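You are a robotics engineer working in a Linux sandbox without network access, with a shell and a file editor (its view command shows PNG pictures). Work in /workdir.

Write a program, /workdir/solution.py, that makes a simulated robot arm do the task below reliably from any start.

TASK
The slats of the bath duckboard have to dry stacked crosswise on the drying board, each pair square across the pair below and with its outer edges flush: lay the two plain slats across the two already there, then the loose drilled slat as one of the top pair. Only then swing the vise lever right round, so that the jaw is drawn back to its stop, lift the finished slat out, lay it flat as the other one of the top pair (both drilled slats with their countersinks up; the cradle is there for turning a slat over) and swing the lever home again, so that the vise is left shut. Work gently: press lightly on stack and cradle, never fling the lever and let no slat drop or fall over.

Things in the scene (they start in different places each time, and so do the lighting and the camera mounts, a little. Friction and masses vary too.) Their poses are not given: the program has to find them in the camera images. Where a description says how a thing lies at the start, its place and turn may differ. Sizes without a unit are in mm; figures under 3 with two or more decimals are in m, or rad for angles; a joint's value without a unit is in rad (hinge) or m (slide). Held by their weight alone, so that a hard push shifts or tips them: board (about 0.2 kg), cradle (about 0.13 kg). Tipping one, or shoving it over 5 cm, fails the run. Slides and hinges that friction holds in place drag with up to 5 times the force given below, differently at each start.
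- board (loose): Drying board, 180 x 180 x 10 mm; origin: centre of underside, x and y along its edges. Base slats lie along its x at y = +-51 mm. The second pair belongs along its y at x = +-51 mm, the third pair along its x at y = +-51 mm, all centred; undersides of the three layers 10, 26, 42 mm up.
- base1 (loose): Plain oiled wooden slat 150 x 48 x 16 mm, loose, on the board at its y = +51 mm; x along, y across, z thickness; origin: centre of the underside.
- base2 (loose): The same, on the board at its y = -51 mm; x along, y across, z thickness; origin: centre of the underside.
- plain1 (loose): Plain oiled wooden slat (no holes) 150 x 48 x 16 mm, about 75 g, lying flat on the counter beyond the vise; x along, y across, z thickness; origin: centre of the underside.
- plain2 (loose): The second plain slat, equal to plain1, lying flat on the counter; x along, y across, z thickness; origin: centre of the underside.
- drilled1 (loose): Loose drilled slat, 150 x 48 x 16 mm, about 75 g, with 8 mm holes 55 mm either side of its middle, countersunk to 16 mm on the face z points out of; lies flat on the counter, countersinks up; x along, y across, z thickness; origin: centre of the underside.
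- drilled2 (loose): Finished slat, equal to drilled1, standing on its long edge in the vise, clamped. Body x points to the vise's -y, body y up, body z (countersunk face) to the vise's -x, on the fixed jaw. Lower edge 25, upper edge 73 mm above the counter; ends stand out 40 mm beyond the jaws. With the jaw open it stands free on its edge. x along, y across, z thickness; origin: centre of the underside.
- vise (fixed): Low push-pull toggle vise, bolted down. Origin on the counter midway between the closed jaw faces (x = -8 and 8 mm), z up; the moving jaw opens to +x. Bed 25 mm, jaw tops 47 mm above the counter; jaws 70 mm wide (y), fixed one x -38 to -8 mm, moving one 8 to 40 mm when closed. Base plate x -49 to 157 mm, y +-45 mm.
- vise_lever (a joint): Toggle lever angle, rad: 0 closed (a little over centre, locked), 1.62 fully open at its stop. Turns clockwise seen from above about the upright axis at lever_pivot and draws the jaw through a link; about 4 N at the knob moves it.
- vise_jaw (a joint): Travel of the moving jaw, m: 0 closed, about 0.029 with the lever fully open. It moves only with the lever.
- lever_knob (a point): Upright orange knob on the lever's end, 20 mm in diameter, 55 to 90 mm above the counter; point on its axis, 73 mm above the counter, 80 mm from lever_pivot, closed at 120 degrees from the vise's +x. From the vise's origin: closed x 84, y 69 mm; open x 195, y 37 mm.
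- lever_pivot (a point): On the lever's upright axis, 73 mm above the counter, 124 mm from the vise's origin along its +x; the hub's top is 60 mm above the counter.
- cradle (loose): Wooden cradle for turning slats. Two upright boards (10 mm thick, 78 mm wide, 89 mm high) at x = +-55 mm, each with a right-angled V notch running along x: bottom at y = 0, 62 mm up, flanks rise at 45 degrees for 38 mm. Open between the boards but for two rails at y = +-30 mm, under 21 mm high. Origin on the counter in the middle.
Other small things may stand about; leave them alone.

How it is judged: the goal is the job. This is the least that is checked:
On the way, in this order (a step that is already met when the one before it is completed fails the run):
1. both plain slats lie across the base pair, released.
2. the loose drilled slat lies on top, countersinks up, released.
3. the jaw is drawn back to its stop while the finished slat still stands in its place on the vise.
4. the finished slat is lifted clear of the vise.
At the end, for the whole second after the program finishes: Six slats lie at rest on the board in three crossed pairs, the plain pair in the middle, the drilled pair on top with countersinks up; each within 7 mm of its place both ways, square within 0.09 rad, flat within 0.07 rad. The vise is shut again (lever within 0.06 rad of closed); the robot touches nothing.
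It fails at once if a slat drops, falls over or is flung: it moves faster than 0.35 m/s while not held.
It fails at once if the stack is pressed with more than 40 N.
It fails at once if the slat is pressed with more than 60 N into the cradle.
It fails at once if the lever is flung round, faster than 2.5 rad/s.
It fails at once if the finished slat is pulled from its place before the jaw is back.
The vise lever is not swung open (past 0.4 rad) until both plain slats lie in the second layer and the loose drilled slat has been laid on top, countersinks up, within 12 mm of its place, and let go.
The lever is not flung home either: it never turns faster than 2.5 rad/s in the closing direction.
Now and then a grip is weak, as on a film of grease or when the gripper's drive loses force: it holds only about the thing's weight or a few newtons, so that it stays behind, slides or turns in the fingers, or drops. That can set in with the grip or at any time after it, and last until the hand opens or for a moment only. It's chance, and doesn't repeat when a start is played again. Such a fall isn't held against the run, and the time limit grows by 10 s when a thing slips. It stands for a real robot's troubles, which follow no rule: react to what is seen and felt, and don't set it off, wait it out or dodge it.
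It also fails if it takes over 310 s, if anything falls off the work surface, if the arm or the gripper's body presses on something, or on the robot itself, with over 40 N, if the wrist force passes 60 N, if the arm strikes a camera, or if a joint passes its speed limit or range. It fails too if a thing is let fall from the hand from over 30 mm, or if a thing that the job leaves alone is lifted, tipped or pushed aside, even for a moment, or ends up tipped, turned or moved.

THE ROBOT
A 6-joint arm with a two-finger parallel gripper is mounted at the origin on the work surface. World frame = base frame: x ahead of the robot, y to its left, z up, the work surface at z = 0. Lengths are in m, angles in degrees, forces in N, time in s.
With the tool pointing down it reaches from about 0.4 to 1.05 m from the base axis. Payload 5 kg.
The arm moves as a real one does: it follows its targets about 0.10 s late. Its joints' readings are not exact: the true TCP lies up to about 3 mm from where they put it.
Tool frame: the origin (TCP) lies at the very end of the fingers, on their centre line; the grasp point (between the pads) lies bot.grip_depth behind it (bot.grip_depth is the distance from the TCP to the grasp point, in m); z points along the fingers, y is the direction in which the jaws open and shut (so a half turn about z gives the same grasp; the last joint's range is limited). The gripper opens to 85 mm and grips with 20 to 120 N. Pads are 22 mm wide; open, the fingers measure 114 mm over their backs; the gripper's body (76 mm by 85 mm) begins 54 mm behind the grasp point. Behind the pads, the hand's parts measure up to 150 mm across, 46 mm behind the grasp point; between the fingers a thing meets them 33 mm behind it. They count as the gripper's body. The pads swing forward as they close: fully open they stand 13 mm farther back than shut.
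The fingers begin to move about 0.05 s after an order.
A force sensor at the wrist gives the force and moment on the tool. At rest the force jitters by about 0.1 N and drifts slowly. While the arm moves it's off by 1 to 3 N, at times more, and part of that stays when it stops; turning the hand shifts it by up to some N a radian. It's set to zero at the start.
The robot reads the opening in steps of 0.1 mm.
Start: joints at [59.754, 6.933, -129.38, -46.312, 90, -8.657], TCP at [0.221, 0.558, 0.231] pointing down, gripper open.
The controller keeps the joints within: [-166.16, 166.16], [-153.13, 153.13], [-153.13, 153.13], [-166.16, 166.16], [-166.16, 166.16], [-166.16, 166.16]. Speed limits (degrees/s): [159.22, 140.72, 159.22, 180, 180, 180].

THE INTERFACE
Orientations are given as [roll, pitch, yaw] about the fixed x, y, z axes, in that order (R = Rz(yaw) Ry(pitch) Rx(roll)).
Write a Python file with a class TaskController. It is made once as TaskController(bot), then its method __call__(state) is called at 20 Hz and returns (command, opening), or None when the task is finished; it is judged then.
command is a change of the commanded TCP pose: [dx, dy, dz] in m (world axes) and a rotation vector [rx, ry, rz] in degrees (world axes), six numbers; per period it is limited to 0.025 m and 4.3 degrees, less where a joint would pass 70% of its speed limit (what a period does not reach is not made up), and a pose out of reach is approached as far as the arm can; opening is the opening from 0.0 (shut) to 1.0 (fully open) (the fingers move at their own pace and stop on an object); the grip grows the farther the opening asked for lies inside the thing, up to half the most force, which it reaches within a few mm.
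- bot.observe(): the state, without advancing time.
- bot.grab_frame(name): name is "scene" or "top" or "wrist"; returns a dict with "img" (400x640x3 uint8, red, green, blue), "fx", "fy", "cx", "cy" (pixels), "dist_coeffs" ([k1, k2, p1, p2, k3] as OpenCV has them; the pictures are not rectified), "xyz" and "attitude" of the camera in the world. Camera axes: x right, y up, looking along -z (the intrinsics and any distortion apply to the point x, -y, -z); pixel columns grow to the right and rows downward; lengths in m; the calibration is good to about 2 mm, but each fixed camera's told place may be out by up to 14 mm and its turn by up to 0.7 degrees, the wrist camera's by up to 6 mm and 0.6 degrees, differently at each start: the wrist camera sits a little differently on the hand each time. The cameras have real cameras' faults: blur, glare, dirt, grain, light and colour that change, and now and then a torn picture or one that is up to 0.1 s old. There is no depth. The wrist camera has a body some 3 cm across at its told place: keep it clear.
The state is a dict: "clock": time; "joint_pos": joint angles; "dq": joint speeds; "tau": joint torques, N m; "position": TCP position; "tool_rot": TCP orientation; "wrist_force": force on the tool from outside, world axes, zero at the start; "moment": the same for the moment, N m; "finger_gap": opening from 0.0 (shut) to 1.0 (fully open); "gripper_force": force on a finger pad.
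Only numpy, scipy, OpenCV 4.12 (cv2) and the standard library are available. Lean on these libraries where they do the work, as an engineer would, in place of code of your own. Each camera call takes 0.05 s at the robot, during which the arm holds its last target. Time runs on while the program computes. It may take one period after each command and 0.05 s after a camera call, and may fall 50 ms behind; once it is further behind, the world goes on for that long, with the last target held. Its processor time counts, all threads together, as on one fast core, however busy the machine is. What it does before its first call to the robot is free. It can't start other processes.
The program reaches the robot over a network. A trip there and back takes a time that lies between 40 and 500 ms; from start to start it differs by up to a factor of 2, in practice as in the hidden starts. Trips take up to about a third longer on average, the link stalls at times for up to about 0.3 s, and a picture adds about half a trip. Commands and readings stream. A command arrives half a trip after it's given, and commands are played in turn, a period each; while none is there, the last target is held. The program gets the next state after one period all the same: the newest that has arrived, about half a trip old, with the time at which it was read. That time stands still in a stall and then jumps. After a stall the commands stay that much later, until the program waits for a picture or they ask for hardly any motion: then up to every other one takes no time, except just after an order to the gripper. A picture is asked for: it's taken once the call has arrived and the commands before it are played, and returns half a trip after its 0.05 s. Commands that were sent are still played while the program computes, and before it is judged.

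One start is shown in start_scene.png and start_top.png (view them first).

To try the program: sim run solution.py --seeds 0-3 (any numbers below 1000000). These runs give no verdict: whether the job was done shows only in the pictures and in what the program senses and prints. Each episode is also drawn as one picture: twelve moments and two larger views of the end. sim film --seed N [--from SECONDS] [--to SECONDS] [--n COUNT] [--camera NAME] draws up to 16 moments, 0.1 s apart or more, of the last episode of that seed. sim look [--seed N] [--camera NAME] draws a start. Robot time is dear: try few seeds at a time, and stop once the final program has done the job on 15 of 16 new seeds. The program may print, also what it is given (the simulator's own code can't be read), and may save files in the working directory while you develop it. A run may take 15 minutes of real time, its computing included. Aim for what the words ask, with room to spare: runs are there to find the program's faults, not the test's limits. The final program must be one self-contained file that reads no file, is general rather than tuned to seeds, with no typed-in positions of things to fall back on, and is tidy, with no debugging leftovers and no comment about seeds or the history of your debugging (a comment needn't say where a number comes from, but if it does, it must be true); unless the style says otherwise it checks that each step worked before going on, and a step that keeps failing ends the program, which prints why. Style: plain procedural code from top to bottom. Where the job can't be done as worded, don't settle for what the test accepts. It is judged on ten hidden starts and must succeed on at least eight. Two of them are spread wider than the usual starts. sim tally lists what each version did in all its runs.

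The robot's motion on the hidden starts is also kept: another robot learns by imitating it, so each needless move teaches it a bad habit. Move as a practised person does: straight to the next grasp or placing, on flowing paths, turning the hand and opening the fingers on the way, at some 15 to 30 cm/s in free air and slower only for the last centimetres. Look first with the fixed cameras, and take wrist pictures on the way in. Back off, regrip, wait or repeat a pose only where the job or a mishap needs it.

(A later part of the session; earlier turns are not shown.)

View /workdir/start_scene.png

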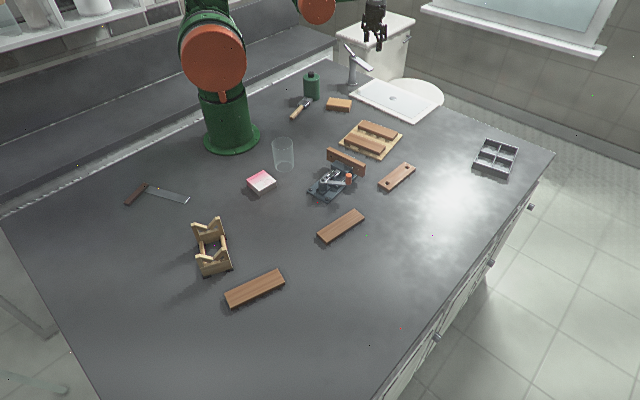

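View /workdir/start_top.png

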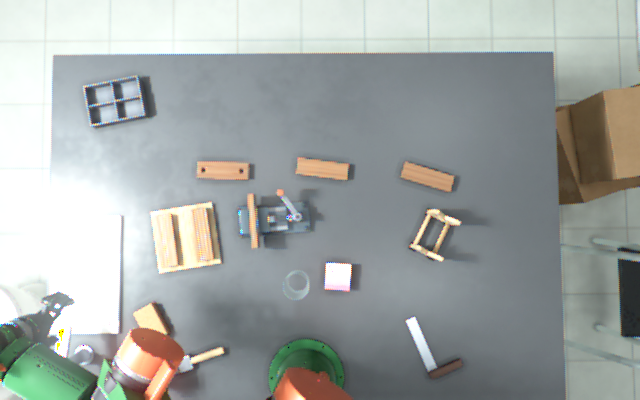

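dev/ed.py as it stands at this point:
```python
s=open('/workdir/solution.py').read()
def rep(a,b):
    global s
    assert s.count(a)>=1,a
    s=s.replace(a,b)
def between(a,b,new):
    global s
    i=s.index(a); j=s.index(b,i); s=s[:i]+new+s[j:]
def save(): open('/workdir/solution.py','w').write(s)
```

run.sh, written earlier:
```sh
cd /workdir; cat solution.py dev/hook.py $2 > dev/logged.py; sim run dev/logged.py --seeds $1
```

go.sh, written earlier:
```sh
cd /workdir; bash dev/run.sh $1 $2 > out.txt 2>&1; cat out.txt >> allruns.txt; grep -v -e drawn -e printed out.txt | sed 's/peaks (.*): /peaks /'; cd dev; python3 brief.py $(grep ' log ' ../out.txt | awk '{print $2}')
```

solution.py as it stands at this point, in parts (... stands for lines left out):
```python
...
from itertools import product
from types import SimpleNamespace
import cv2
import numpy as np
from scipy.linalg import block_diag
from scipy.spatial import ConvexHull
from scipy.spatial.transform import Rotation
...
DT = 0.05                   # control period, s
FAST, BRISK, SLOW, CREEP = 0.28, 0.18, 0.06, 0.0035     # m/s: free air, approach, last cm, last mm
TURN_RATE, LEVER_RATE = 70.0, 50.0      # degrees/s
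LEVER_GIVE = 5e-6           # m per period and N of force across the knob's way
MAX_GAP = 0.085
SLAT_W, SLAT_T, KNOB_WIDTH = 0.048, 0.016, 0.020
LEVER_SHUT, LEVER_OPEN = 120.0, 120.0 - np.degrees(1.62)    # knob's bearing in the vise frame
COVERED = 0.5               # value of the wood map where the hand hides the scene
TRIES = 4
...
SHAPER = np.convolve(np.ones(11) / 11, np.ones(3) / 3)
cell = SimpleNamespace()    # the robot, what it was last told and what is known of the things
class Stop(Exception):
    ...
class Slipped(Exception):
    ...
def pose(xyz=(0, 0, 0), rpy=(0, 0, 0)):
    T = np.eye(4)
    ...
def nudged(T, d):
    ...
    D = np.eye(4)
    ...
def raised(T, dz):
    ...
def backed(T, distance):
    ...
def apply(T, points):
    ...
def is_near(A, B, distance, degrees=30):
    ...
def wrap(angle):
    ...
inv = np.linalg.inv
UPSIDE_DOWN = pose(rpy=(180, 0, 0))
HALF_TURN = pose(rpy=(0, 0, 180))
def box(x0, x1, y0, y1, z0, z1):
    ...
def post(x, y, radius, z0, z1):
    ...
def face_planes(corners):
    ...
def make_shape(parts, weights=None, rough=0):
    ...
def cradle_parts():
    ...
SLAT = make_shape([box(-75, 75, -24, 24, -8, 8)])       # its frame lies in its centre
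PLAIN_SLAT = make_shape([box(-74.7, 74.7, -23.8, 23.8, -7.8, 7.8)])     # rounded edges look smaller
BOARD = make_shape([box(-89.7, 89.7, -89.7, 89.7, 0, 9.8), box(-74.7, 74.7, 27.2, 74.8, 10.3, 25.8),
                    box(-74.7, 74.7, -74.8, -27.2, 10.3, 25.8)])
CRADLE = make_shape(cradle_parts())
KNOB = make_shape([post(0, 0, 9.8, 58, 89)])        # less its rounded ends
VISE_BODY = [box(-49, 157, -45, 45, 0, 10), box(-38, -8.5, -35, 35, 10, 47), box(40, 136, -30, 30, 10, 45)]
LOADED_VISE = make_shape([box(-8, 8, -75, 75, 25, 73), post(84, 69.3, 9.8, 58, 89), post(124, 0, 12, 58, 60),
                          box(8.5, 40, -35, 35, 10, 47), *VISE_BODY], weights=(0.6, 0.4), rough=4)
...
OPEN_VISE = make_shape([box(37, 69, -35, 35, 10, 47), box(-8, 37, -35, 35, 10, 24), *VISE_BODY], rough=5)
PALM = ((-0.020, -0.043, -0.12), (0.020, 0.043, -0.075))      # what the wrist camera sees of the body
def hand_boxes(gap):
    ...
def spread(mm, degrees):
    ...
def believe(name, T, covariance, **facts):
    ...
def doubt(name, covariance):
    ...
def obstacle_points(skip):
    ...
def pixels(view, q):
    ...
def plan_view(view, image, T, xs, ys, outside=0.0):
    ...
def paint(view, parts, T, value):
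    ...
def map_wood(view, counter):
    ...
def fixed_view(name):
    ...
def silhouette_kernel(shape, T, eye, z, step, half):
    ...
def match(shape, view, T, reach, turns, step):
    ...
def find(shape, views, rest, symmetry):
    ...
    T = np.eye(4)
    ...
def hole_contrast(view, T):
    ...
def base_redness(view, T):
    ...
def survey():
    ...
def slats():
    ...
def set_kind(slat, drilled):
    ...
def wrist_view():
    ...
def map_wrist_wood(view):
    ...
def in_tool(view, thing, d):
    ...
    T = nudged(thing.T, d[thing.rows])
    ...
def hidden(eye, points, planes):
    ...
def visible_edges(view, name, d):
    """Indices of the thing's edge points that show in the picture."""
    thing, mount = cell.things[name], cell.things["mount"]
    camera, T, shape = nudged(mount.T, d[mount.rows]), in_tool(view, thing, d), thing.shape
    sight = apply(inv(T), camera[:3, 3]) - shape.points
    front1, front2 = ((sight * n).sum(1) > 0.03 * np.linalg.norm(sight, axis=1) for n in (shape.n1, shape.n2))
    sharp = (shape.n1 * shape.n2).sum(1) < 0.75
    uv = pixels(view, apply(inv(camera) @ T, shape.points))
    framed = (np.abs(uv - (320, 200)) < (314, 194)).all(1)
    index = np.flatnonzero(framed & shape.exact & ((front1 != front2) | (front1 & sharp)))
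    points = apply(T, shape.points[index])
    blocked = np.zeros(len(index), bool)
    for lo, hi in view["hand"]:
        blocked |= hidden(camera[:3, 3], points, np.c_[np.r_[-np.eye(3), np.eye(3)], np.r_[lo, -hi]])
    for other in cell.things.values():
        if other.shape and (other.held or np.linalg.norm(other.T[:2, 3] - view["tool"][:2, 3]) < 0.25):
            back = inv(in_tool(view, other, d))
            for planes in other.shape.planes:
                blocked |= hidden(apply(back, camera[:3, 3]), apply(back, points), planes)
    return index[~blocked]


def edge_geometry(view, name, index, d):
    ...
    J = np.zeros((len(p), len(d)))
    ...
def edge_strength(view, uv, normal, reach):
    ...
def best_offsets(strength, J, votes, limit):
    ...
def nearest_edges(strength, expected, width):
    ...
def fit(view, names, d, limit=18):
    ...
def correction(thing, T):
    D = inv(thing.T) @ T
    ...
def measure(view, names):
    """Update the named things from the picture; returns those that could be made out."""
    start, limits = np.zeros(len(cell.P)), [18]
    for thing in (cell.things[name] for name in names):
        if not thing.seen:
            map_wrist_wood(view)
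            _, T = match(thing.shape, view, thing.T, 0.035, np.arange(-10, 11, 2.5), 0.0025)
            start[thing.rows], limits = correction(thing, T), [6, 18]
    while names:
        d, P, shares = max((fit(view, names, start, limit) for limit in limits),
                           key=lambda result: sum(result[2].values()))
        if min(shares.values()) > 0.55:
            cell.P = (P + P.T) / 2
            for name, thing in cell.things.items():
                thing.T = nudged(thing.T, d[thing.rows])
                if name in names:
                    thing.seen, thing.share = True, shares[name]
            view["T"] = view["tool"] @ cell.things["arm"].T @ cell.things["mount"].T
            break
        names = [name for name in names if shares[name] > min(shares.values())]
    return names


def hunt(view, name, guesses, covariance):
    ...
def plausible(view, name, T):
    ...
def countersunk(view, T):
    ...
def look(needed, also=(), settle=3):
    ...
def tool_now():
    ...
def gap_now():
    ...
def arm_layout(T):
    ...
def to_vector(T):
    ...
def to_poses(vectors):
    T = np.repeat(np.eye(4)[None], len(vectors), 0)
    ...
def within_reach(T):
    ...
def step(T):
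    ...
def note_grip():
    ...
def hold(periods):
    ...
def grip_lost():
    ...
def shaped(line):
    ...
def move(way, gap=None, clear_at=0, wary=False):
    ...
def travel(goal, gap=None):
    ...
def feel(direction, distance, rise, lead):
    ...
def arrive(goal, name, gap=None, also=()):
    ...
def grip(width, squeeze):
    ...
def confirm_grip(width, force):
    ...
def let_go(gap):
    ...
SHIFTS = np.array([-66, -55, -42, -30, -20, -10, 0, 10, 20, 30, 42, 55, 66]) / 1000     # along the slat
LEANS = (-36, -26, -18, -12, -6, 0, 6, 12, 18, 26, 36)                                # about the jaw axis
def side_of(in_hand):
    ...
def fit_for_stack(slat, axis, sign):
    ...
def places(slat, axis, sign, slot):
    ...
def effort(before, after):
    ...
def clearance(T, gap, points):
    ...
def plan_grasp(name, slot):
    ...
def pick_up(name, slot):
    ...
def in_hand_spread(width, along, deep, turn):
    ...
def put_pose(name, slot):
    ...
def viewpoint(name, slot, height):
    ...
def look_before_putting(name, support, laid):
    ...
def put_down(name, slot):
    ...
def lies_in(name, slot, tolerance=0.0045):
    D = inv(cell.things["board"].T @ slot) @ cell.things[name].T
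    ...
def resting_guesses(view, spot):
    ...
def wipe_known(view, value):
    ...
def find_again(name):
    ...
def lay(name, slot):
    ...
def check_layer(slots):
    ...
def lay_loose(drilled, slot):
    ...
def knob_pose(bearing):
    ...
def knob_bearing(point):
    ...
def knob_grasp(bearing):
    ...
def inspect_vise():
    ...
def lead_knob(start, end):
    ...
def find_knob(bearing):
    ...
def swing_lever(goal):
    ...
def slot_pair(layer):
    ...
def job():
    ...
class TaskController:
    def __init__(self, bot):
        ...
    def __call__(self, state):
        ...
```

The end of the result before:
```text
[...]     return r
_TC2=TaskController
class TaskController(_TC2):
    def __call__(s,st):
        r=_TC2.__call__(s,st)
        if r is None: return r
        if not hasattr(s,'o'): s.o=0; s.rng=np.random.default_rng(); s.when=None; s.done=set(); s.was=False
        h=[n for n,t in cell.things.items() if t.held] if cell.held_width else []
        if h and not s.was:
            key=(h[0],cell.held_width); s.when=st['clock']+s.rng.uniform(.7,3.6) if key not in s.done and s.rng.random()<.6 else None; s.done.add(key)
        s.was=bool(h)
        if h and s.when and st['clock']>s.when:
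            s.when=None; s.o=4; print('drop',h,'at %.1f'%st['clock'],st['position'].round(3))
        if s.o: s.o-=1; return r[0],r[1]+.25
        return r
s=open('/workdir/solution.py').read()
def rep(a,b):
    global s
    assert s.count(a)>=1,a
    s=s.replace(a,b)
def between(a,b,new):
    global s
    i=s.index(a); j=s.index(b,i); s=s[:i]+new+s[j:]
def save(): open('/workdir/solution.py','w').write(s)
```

```bash
cd /workdir && sed -n 845,866p solution.py; echo ......; sed -n 1098,1206p solution.py; cat dev/stress.py dev/run.sh; sim tally
```

```text
        raise Stop(f"{name} lies where the hand cannot get at it")
    return picks[best[1]], width, gap


def pick_up(name, slot):
    """Look at the slat on the way in and grip it; returns False if it is not the kind expected."""
    slat = cell.things[name]
    T, width, gap = plan_grasp(name, slot)
    way = []
    while not way and not is_near(T, cell.target, 0.02):
        first_sight = not slat.seen
        close_by = [n for n, t in cell.things.items() if not t.seen and n != name
                    and clearance(T, gap, apply(t.T, t.shape.cloud)) < 0.009]
        view = yield from arrive(backed(T, 0.095), name, gap, close_by)
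        if view is None:
            raise Slipped
        if first_sight and (hole_contrast(view, slat.T) > 0.3) != slat.drilled:
            return False
        if not slat.side_known and width == SLAT_W:
            if slat.T[:3, 2] @ T[:3, 2] > 0:
                believe(name, slat.T @ UPSIDE_DOWN, spread(1, 1))
            if not countersunk(view, slat.T):
......
                    shape=SLAT, drilled=True, side_known=True, slot=None)
            believe("knob", knob_pose(LEVER_SHUT), spread(1, 0.2), shape=KNOB)
            return
    raise Stop("the wrist camera cannot make out the vise")


def lead_knob(start, end):
    """Carry the gripped knob along its arc, giving way to any force across it."""
    give = np.zeros(3)
    for bearing, in shaped(np.linspace([start], [end], round(abs(end - start) / (LEVER_RATE * DT)) + 2)):
        T = knob_grasp(bearing)
        push = cell.state["wrist_force"] @ T[:3, :3]
        give += (push - push.clip(-3, 3)) * (1, 0, 1) * LEVER_GIVE
        yield from step(T @ pose(give))
        if grip_lost():
            raise Slipped


def find_knob(bearing):
    """Look for the knob from above the given bearing, and failing that all along its arc."""
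    doubt("knob", spread(1, 0.1))
    if (yield from arrive(raised(knob_grasp(bearing), 0.07), "knob", 0.040)):
        return
    yield from travel(raised(knob_grasp((LEVER_SHUT + LEVER_OPEN) / 2), 0.09))
    yield from hold(3)
    guesses = [knob_pose(b) for b in np.linspace(LEVER_OPEN, LEVER_SHUT, 16)]
    if not hunt(wrist_view(), "knob", guesses, spread((1.5, 4, 0.5), 0.2)):
        raise Stop("the wrist camera cannot make out the lever's knob")


def swing_lever(goal):
    """Take the knob, which the hand is above, and lead it round to its stop at the bearing goal."""
    knob, sense = cell.things["knob"], 1 if goal == LEVER_SHUT else -1
    for _ in range(TRIES):
        bearing = knob_bearing(knob.T[:3, 3])
        T = knob_grasp(bearing)
        way = [] if is_near(T, cell.target, 0.02) else [(raised(T, 0.045), BRISK), (raised(T, 0.025), BRISK)]
        yield from move(way + [(T, SLOW)])
        try:
            yield from grip(KNOB_WIDTH, 0.001)
            if not (yield from confirm_grip(KNOB_WIDTH, 2)):
                raise Slipped
            yield from lead_knob(bearing, goal - 0.3 * sense)
            yield from feel(sense * knob_pose(goal)[:3, 1], 0.006, 3.5, 0.006)
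        except Slipped:
            print("the fingers do not hold the knob: taking it again")
        yield from let_go(0.040)
        bearing = knob_bearing(cell.target[:3, 3])
        believe("knob", knob_pose(bearing), spread((1, 2, 0.5), 0.2))
        cell.way_out = [(raised(cell.target, 0.015), 2 * SLOW), (raised(cell.target, 0.05), BRISK)]
        if not (yield from look(["knob"])):
            yield from find_knob(bearing)
        if sense * (goal - knob_bearing(knob.T[:3, 3])) < 2:
            return
    raise Stop("the lever does not reach its stop")


# ---------------------------------------------------------------- the job

def slot_pair(layer):
    """The two slots of the second or third layer in the board's frame."""
    z = 0.010 + SLAT_T * (layer - 0.5)
    if layer == 2:
        return [pose((x, 0, z), (0, 0, 90)) for x in (-0.051, 0.051)]
    return [pose((0, y, z)) for y in (-0.051, 0.051)]


def job():
    cell.things, cell.P = {}, np.zeros((0, 0))
    cell.target, cell.gap, cell.held_width, cell.way_out = tool_now(), MAX_GAP, None, []
    frame = cell.bot.grab_frame("wrist")
    cell.told_mount = inv(cell.target) @ pose(frame["xyz"], frame["attitude"])
    believe("mount", cell.told_mount, spread(3.5, 0.4))
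    believe("arm", np.eye(4), spread(0.5, 0.08))
    survey()

    # In each pair the far slot is filled first, so that no slat is carried over its fellow.
    board, vise = cell.things["board"], cell.things["vise"]
    source = np.mean([s.T[:3, 3] for s in slats().values()], 0)
    middle = sorted(slot_pair(2), key=lambda s: -np.linalg.norm((board.T @ s)[:3, 3] - source))
    top = sorted(slot_pair(3), key=lambda s: -np.linalg.norm((board.T @ s - vise.T)[:3, 3]))
    yield from lay_loose(False, middle[0])
    yield from lay_loose(False, middle[1])
    yield from check_layer(middle)
    yield from lay_loose(True, top[0])

    yield from inspect_vise()
    yield from swing_lever(LEVER_OPEN)
    yield from lay("finished slat", top[1])
    yield from check_layer(top)

    yield from find_knob(LEVER_OPEN)
    yield from swing_lever(LEVER_SHUT)
    yield from move(cell.way_out or [(cell.target, SLOW)])
    print("done: six slats are stacked and the vise is shut")


class TaskController:
    def __init__(self, bot):
        cell.bot = bot
        self.commands = job()

    def __call__(self, state):
        cell.state = state
        try:
            return next(self.commands, None)
        except Stop as reason:
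            print(f"stopped: {reason}")
            return None
from replay import *
rng=np.random.default_rng(0)
for id in sys.argv[1:]:
  L=load(id); K=[e for e in L if e[0]=='look']; seen=set()
  for k,e in enumerate(K):
    n=e[3][0]
    if e[4][0][n]['seen'] or n in seen: continue
    seen.add(n); R=[];sh=[]
    for tr in range(12):
        v=prep(e); t=cell.things[n]; T0=t.T
        if tr: t.T=nudged(t.T,np.r_[rng.uniform(-.015,.015,2),0,0,0,rng.uniform(-.08,.08)])
        r=measure(v,[n]); R.append(correction(SimpleNamespace(T=T0),t.T)[[0,1,5]]*[1e3,1e3,57] if r else np.full(3,np.nan)); sh.append(t.share if r else 0)
    R=np.array(R); m=np.nanmedian(R,0)
    print(id,k,n,m,'maxdev',np.nanmax(np.abs(R-m),0),'share %.2f..%.2f'%(min(sh),max(sh)))
cd /workdir; cat solution.py dev/hook.py $2 > dev/logged.py; sim run dev/logged.py --seeds $1
version 1, dev/probe0.py: 2 runs, on seeds 1-2; peak wrist force 0 N, highest fall 0 mm, largest shift of a thing to be left alone 0 mm
version 2, dev/probe0.py: 14 runs, on seeds 3-16; peak wrist force 0 N, highest fall 0 mm, largest shift of a thing to be left alone 0 mm
version 3, dev/probe1.py: 2 runs, on seeds 4-5; peak wrist force 22 N, highest fall 0 mm, largest shift of a thing to be left alone 0 mm
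version 4, dev/logged.py: 1 runs, on seeds 4; peak wrist force 60 N, highest fall 0 mm, largest shift of a thing to be left alone 0 mm
version 5, dev/logged.py: 3 runs, on seeds 4-6; peak wrist force 61 N, highest fall 0 mm, largest shift of a thing to be left alone 0 mm
version 6, dev/logged.py: 4 runs, on seeds 5,7-8,12; peak wrist force 32 N, highest fall 0 mm, largest shift of a thing to be left alone 0 mm
version 7, dev/logged.py: 4 runs, on seeds 7-8,12,16; peak wrist force 35 N, highest fall 1 mm, largest shift of a thing to be left alone 0 mm
version 8, dev/logged.py: 1 runs, on seeds 20; peak wrist force 24 N, highest fall 34 mm, largest shift of a thing to be left alone 0 mm
version 9, dev/logged.py: 4 runs, on seeds 21-24; peak wrist force 57 N, highest fall 77 mm, largest shift of a thing to be left alone 0 mm
The program as it stands hasn't run.
```

```bash
cd /workdir/dev && cp ../solution.py v10.py && python3 stress.py 220450_13809 221127_28493 220882_19824 220882_19826 > s0.txt; cat > e.py <<'E'
from ed import *
rep("""            for planes in other.shape.planes:
                blocked |= hidden(apply(back, camera[:3, 3]), apply(back, points), planes)""",
"""            halo = (0, 0, 0, 0.002 if other.held and other is not thing else 0)     # its outline misleads
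            for planes in other.shape.planes:
                blocked |= hidden(apply(back, camera[:3, 3]), apply(back, points), planes - halo)""")
rep("""    start, limits = np.zeros(len(cell.P)), [18]
""","""    expected, matched = np.zeros((2, len(cell.P)))
""")
rep("""            start[thing.rows], limits = correction(thing, T), [6, 18]
    while names:
        d, P, shares = max((fit(view, names, start, limit) for limit in limits),
""","""            matched[thing.rows] = correction(thing, T)
    starts = [(matched, 6), (matched, 18), (expected, 18)] if matched.any() else [(expected, 18)]
    while names:
        d, P, shares = max((fit(view, names, *start) for start in starts),
""")
save()
E
python3 e.py; python3 stress.py 220450_13809 221127_28493 220882_19824 220882_19826 > s1.txt; cat s0.txt; echo; cat s1.txt; cat replay.py
```

```text
220450_13809 0 slat 3 [ 2.5 -2.2  0.2] maxdev [1.8 1.9 0.1] share 1.00..1.00
220450_13809 3 board [ 6.9 -6.3  0.7] maxdev [0.2 0.4 0. ] share 0.81..0.84
220450_13809 5 slat 1 [-6.5 -1.3  1. ] maxdev [0.3 0.1 0.1] share 1.00..1.00
221127_28493 0 slat 3 [-0.3 -3.2 -0.8] maxdev [2.1 1.5 0.1] share 0.82..0.86
221127_28493 7 board [-1.9  4.   0.6] maxdev [0.3 0.2 0.1] share 0.00..0.83
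221127_28493 12 slat 2 [-3.9 -2.3 -0.2] maxdev [0.1 0.1 0. ] share 1.00..1.00
221127_28493 21 slat 1 [ 1.8 -0.1  0.2] maxdev [0.2 0.1 0. ] share 1.00..1.00
221127_28493 26 vise [-0.8  0.5 -1.3] maxdev [0.2 0.2 0. ] share 0.89..0.92
221127_28493 32 cradle [-2.2  4.6  0.6] maxdev [0.1 0.1 0.1] share 0.00..0.93
220882_19824 0 slat 3 [ 2.6 -2.1  0.2] maxdev [1.6 1.3 0.1] share 1.00..1.00
220882_19824 3 board [ 6.8 -5.6  0.5] maxdev [3.6 1.  0. ] share 0.76..0.99
220882_19824 5 slat 1 [ 0.5 -0.9  0.7] maxdev [0.3 0.2 0. ] share 1.00..1.00
220882_19824 10 slat 2 [-0.5  2.4 -1.1] maxdev [1.8 0.2 0. ] share 0.97..1.00
220882_19824 15 vise [-0.4 -1.4  0.7] maxdev [0.2 0.3 0. ] share 0.88..0.90
220882_19824 20 cradle [-3.8  3.1 -0.9] maxdev [0.2 0.2 0. ] share 0.90..0.91
220882_19826 0 slat 3 [ 0.2 -2.3 -2.1] maxdev [1.9 1.7 0.1] share 1.00..1.00
220882_19826 3 board [2.3 1.9 1.4] maxdev [0.2 0.6 0.1] share 0.84..0.86
220882_19826 5 slat 2 [ 0.6  2.4 -0.3] maxdev [0.4 0.1 0. ] share 1.00..1.00
220882_19826 10 slat 1 [-0.3 -3.9 -0.3] maxdev [0.2 0.1 0.1] share 1.00..1.00
220882_19826 15 vise [-3.8  4.6  0.4] maxdev [0.2 0.3 0.1] share 0.91..0.94
220882_19826 20 cradle [ 0.8  2.7 -0. ] maxdev [0.3 0.3 0. ] share 0.94..0.94

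220450_13809 0 slat 3 [ 2.5 -2.2  0.2] maxdev [1.8 1.9 0.1] share 1.00..1.00
220450_13809 3 board [ 3.5 -5.6  0.8] maxdev [1.4 0.3 0.1] share 0.99..1.00
220450_13809 5 slat 1 [-6.5 -1.3  1. ] maxdev [0.3 0.1 0.1] share 1.00..1.00
221127_28493 0 slat 3 [-0.3 -3.2 -0.8] maxdev [2.2 1.5 0.1] share 0.82..0.86
221127_28493 7 board [-1.9  4.   0.6] maxdev [0.3 0.3 0.2] share 0.76..0.83
221127_28493 12 slat 2 [-3.9 -2.3 -0.2] maxdev [0.1 0.1 0. ] share 1.00..1.00
221127_28493 21 slat 1 [ 1.8 -0.1  0.2] maxdev [0.2 0.1 0. ] share 1.00..1.00
221127_28493 26 vise [-0.8  0.5 -1.3] maxdev [0.2 0.2 0. ] share 0.89..0.92
221127_28493 32 cradle [-2.4  4.5  0.6] maxdev [1.1 0.5 1. ] share 0.00..0.93
220882_19824 0 slat 3 [ 2.6 -2.1  0.2] maxdev [1.6 1.3 0.1] share 1.00..1.00
220882_19824 3 board [ 3.6 -5.1  0.6] maxdev [1.1 0.6 0. ] share 0.99..0.99
220882_19824 5 slat 1 [ 0.5 -0.9  0.7] maxdev [0.3 0.2 0. ] share 1.00..1.00
220882_19824 10 slat 2 [-0.5  2.3 -1.1] maxdev [1.8 0.2 0. ] share 0.98..1.00
220882_19824 15 vise [-0.4 -1.4  0.7] maxdev [0.2 0.3 0. ] share 0.88..0.90
220882_19824 20 cradle [-3.8  3.1 -0.9] maxdev [0.2 0.2 0. ] share 0.90..0.91
220882_19826 0 slat 3 [ 0.2 -2.3 -2.1] maxdev [1.9 1.7 0.1] share 1.00..1.00
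220882_19826 3 board [2.4 1.9 1.4] maxdev [0.2 0.5 0.1] share 0.85..0.88
220882_19826 5 slat 2 [ 0.6  2.4 -0.3] maxdev [0.4 0.1 0. ] share 1.00..1.00
220882_19826 10 slat 1 [-0.3 -3.9 -0.3] maxdev [0.2 0.1 0.1] share 1.00..1.00
220882_19826 15 vise [-3.8  4.6  0.4] maxdev [0.2 0.3 0.1] share 0.91..0.95
220882_19826 20 cradle [ 0.8  2.7 -0. ] maxdev [0.4 0.3 0. ] share 0.93..0.94
from show import *
import time
S.VISE=S.OPEN_VISE
def prep(e):
    restore(e[4]); v=dict(e[2])
    st=[x for x in L[:L.index(e)] if x[0]=='st'] if 0 else None
    gap=2*(v['hand'][0,0,1]+PAD)
    v['hand']=np.r_[hand_boxes(gap)[:6],[PALM]]+[[-.001],[.001]]
    v['T']=v['tool']@cell.things['mount'].T
    lab=cv2.cvtColor(v["img"], cv2.COLOR_RGB2Lab).astype(np.float32); v['lab']=cv2.GaussianBlur(lab*np.float32((.25,1,1)),(0,0),.8)
    return v
PAD=.001
if __name__=='__main__':
    if sys.argv[1]=='219865': PAD=.002
    L=load(sys.argv[1]); K=[e for e in L if e[0]=='look']; I=[]; _fit=S.fit
    def fit(*a):
        r=_fit(*a); print({k:round(float(v),2) for k,v in r[2].items()},end=' '); return r
    S.fit=fit
    for k in map(int,sys.argv[2:]):
        v=prep(K[k]); t=time.time(); r=S.measure(v,K[k][3]); print(k,r,'%dms'%((time.time()-t)*1000),[(cell.things[n].T[:3,3]*1000,np.degrees(np.arctan2(*cell.things[n].T[1::-1,0])).round(1)) for n in r]); I.append(draw(v,K[k][3],str(k)))
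    sheet(I,cols=2,w=960)
```

```bash
cd /workdir && bash dev/go.sh 6,30-32
```

```text
seed 6: ran (78.85 s, 1.77 s of it while the program computed)
  peaks {'wrist_N': 33.01, 'joint_speed': 0.7}
    log 221590_5712
    found slat 3 12.1 [0.021 0.    0.02 ] [-180.  -41.   -0.] 1.0
    found finished slat 63.9 [-0.001  0.    -0.006] [ 180.    0. -180.] 1.0
    done: six slats are stacked and the vise is shut
seed 30: ran (82.18 s, 1.63 s of it while the program computed)
  peaks {'wrist_N': 34.08, 'joint_speed': 0.45}
    log 221590_5713
    found slat 3 24.5 [-0.001  0.    -0.004] [-180.    0.    0.] 1.0
    done: six slats are stacked and the vise is shut
seed 31: ran (81.21 s, 1.6 s of it while the program computed)
  peaks {'wrist_N': 32.58, 'joint_speed': 0.46}
    log 221590_5716
    found slat 2 23.5 [-0.     0.    -0.008] [-180.    0.    0.] 1.0
    done: six slats are stacked and the vise is shut
seed 32: ran (77.46 s, 1.73 s of it while the program computed)
  peaks {'wrist_N': 34.56, 'joint_speed': 0.47}
    log 221590_5715
    done: six slats are stacked and the vise is shut
4 run
221590_5712 [-1.3  2.4 -0.5] 9.4/16N [-0.3 -1.2 -0.1] 2.1/21N [ 1.1 -0.3  1. ] 1.8/14N (31N) 0.2/29N [  89.3 -649.6   34.4] 2.6/14N [ 0.5  0.3 -0.5] 3.4/18N 0.6/28N 
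    low: ['38:slat 1 0.62']
221590_5713 [ 0.7 -0.4 -1.2] 3.1/18N [ 0.4 -0.5 -0.9] 6.8/12N [ 1.1 -0.1  0.8] 1.6/19N (34N) 0.8/31N [  53.6 -603.7   34.4] 2.7/6N [0.3 0.1 0.9] 1.9/15N (28N) 0.8/28N 
    low: []
221590_5716 [ 0.6 -0.3  0.7] 3.7/24N [ 0.2 -0.4 -0.3] 4.3/2N [0.4 1.4 0.7] 2.1/9N 1.6/33N [  36.5 -545.6   33.4] 2.7/8N [0.5 0.9 0.3] 2.4/19N (34N) 0.1/32N 
    low: ['67:slat 2 0.64']
221590_5715 [ 2.2 -0.6  0.2] 3.0/20N [-0.3 -0.3 -1.4] 3.0/21N [0.1 1.5 0.9] 1.8/18N (23N) 0.3/30N [ 189.1 -608.8   34.2] 2.4/13N [0.2 0.7 0.9] 1.7/26N (37N) 0.2/29N 
    low: ['24:slat 2 0.65', '34:slat 1 0.69', '67:finished slat 0.65']
```

```bash
cd /workdir && cat out.txt | grep drawn; cd dev; python3 show.py 221590_5712 0 1 2 3 4 5 | head -30
```

View /workdir/m.png

```text
seed 6 drawn, picture: /workdir/pics/film_39_6.png
seed 30 drawn, picture: /workdir/pics/film_39_30.png
seed 31 drawn, picture: /workdir/pics/film_39_31.png
seed 32 drawn, picture: /workdir/pics/film_39_32.png
0 6.0 [{'slat 3': 0.82, 'vise': 0.84}, {'slat 3': 0.82, 'vise': 0.84}, {'slat 3': 0.82, 'vise': 0.79}] 111ms mount [-1.2 -0.7  2.3] [-0.2  0.1  0. ] sd [3.3 3.2 1.6] Fmax 2
1 8.3 [{'slat 3': 1.0}] 2ms mount [-1.7 -2.   1.8] [-0.2 -0.1 -0.4] sd [0.9 1.8 1. ] Fmax 3
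2 12.1 [{'slat 3': 0.88}] 4ms mount [-1.6 -2.1  1.6] [-0.2 -0.  -0.5] sd [0.9 1.8 1. ] Fmax 7
3 12.1 [{'slat 3': 1.0}] 3ms mount [-1.8 -2.1  1.5] [-0.2 -0.  -0.4] sd [0.9 1.6 0.9] Fmax 0
4 12.1 [{'board': 0.88}, {'board': 0.88}, {'board': 0.88}] 59ms mount [-2.2 -1.9  1.8] [-0.1  0.1 -0.4] sd [0.8 1.5 0.8] Fmax 0
   12.1 descend to z 44.1
   14.8 feel True reached 9.4 mm
5 15.3 [{'slat 3': 1.0, 'board': 0.96}] 11ms mount [-2.1 -2.2  2. ] [-0.  -0.  -0.3] sd [0.7 1.3 0.7] Fmax 16
   15.3 slat 3 off [-1.3  2.4 -0.5] rot [-0.  0. -0.]
6 19.2 [{'slat 1': 0.84}, {'slat 1': 0.84}, {'slat 1': 1.0}] 59ms mount [-1.8 -2.2  3.2] [ 0.1 -0.1 -0.3] sd [0.7 1.2 0.6] Fmax 4
7 21.2 [{'slat 1': 1.0}] 7ms mount [-1.6 -2.5  3.6] [ 0.1 -0.1 -0.4] sd [0.6 1.  0.5] Fmax 2
8 25.4 [{'slat 1': 0.97}] 3ms mount [-1.6 -2.5  3.6] [ 0.1 -0.1 -0.4] sd [0.6 1.  0.5] Fmax 3
9 25.4 [{'board': 0.8, 'slat 3': 0.92}] 7ms mount [-1.7 -2.7  3.9] [ 0.1 -0.2 -0.3] sd [0.5 1.  0.5] Fmax 0
   25.4 descend to z 28.2
   27.8 feel True reached 2.1 mm
10 28.3 [{'slat 1': 1.0, 'board': 0.97, 'slat 3': 0.93}] 15ms mount [-1.7 -2.6  4.1] [ 0.2 -0.2 -0.3] sd [0.4 0.8 0.4] Fmax 21
   28.3 slat 1 off [-0.3 -1.2 -0.1] rot [ 0.  -0.3  0.1]
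11 30.6 [{'slat 2': 1.0}, {'slat 2': 1.0}, {'slat 2': 1.0}] 47ms mount [-1.6 -2.6  4.3] [ 0.2 -0.2 -0.3] sd [0.4 0.8 0.4] Fmax 2
12 32.5 [{'slat 2': 1.0}] 3ms mount [-1.7 -2.8  4.3] [ 0.2 -0.2 -0.3] sd [0.4 0.8 0.4] Fmax 2
13 35.1 [{'slat 2': 1.0}] 3ms mount [-1.7 -2.8  4.3] [ 0.2 -0.2 -0.3] sd [0.4 0.8 0.4] Fmax 12
14 35.1 [{'board': 0.95, 'slat 1': 0.77, 'slat 3': 0.0}, {'board': 0.95, 'slat 1': 0.77}] 19ms mount [-1.1 -2.7  4.4] [ 0.2 -0.2 -0.3] sd [0.4 0.7 0.4] Fmax 0
   35.1 descend to z 44.8
   37.2 feel True reached 1.8 mm
15 37.7 [{'slat 2': 0.98, 'board': 0.97, 'slat 1': 0.62, 'slat 3': 0.0}, {'slat 2': 0.98, 'board': 0.97, 'slat 1': 0.62}] 30ms mount [-1.2 -2.8  4.5] [ 0.2 -0.2 -0.3] sd [0.4 0.6 0.4] Fmax 14
   37.7 slat 2 off [ 1.1 -0.3  1. ] rot [-0.2  0.1 -0.1]
16 41.1 [{'vise': 0.92}, {'vise': 0.92}, {'vise': 0.92}] 43ms mount [-1.1 -2.8  4.5] [ 0.2 -0.2 -0.3] sd [0.4 0.6 0.4] Fmax 3
   46.0 feel True reached 0.2 mm
17 46.5 [{'knob': 0.73}] 7ms mount [-1.  -2.8  4.5] [ 0.2 -0.2 -0.3] sd [0.4 0.6 0.4] Fmax 31
18 48.7 [{'finished slat': 0.86}] 4ms mount [-1.  -2.8  4.6] [ 0.2 -0.2 -0.3] sd [0.3 0.6 0.4] Fmax 4
19 50.6 [{'finished slat': 0.71}] 7ms mount [-1.  -2.5  4.5] [ 0.2 -0.2 -0.3] sd [0.3 0.6 0.3] Fmax 3
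```

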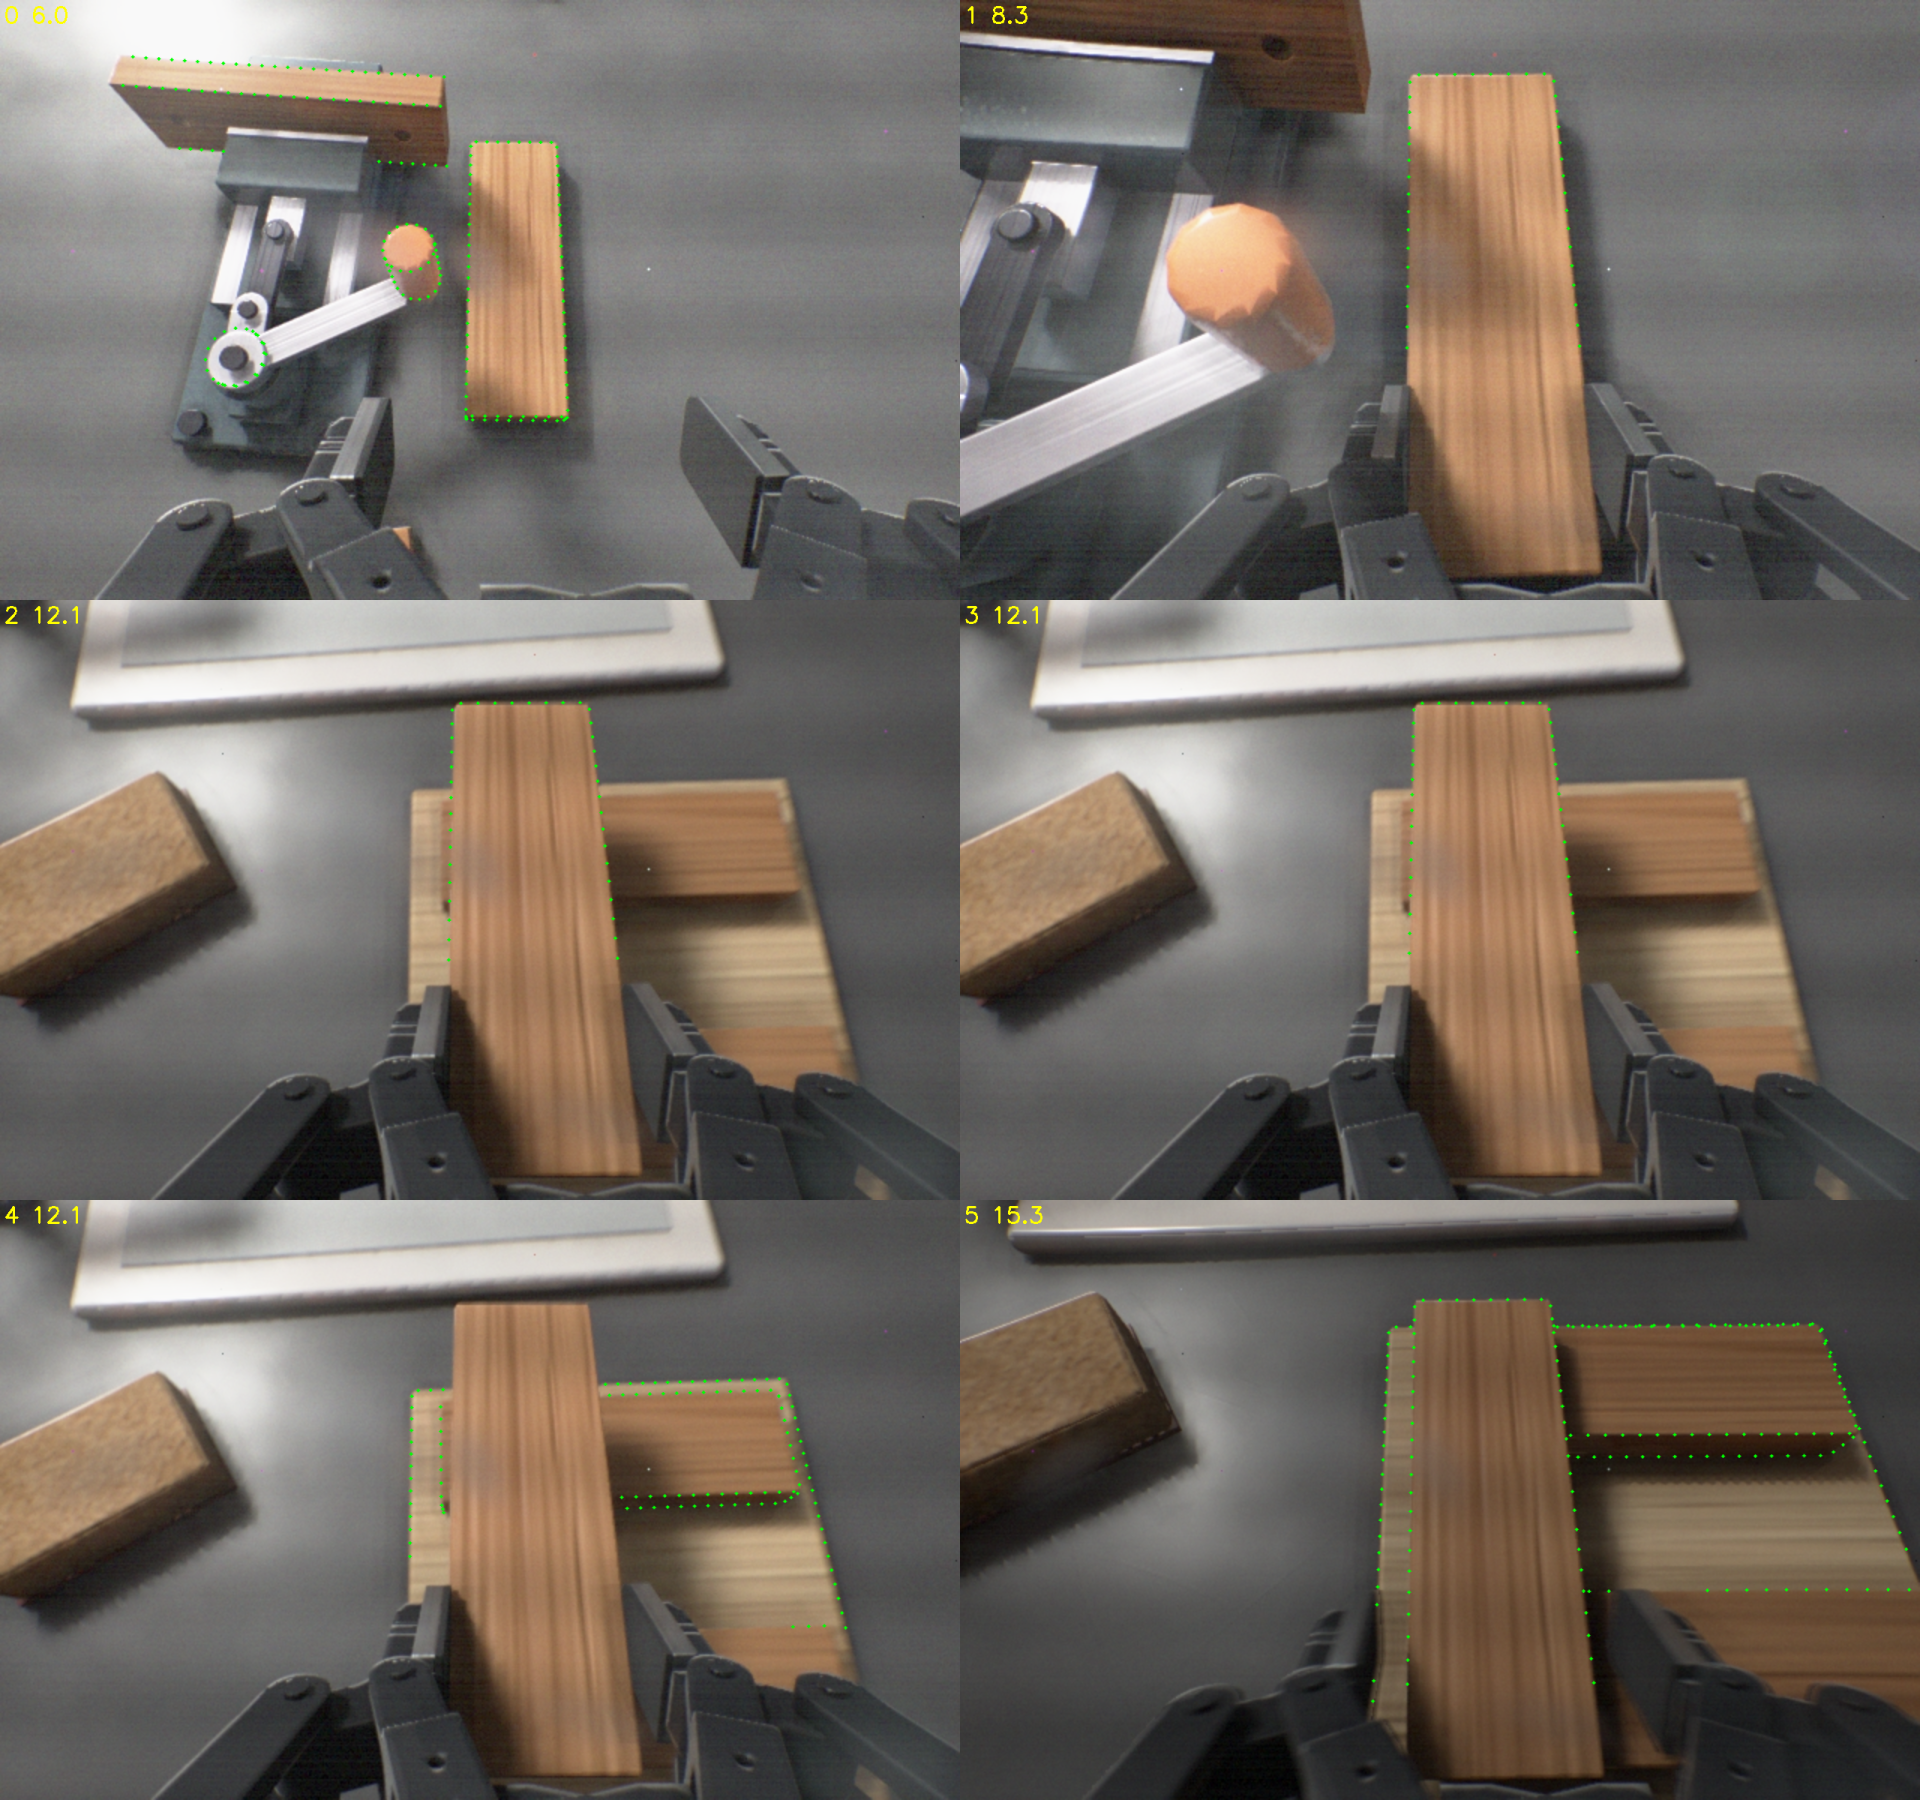

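View /workdir/pics/film_39_30.png

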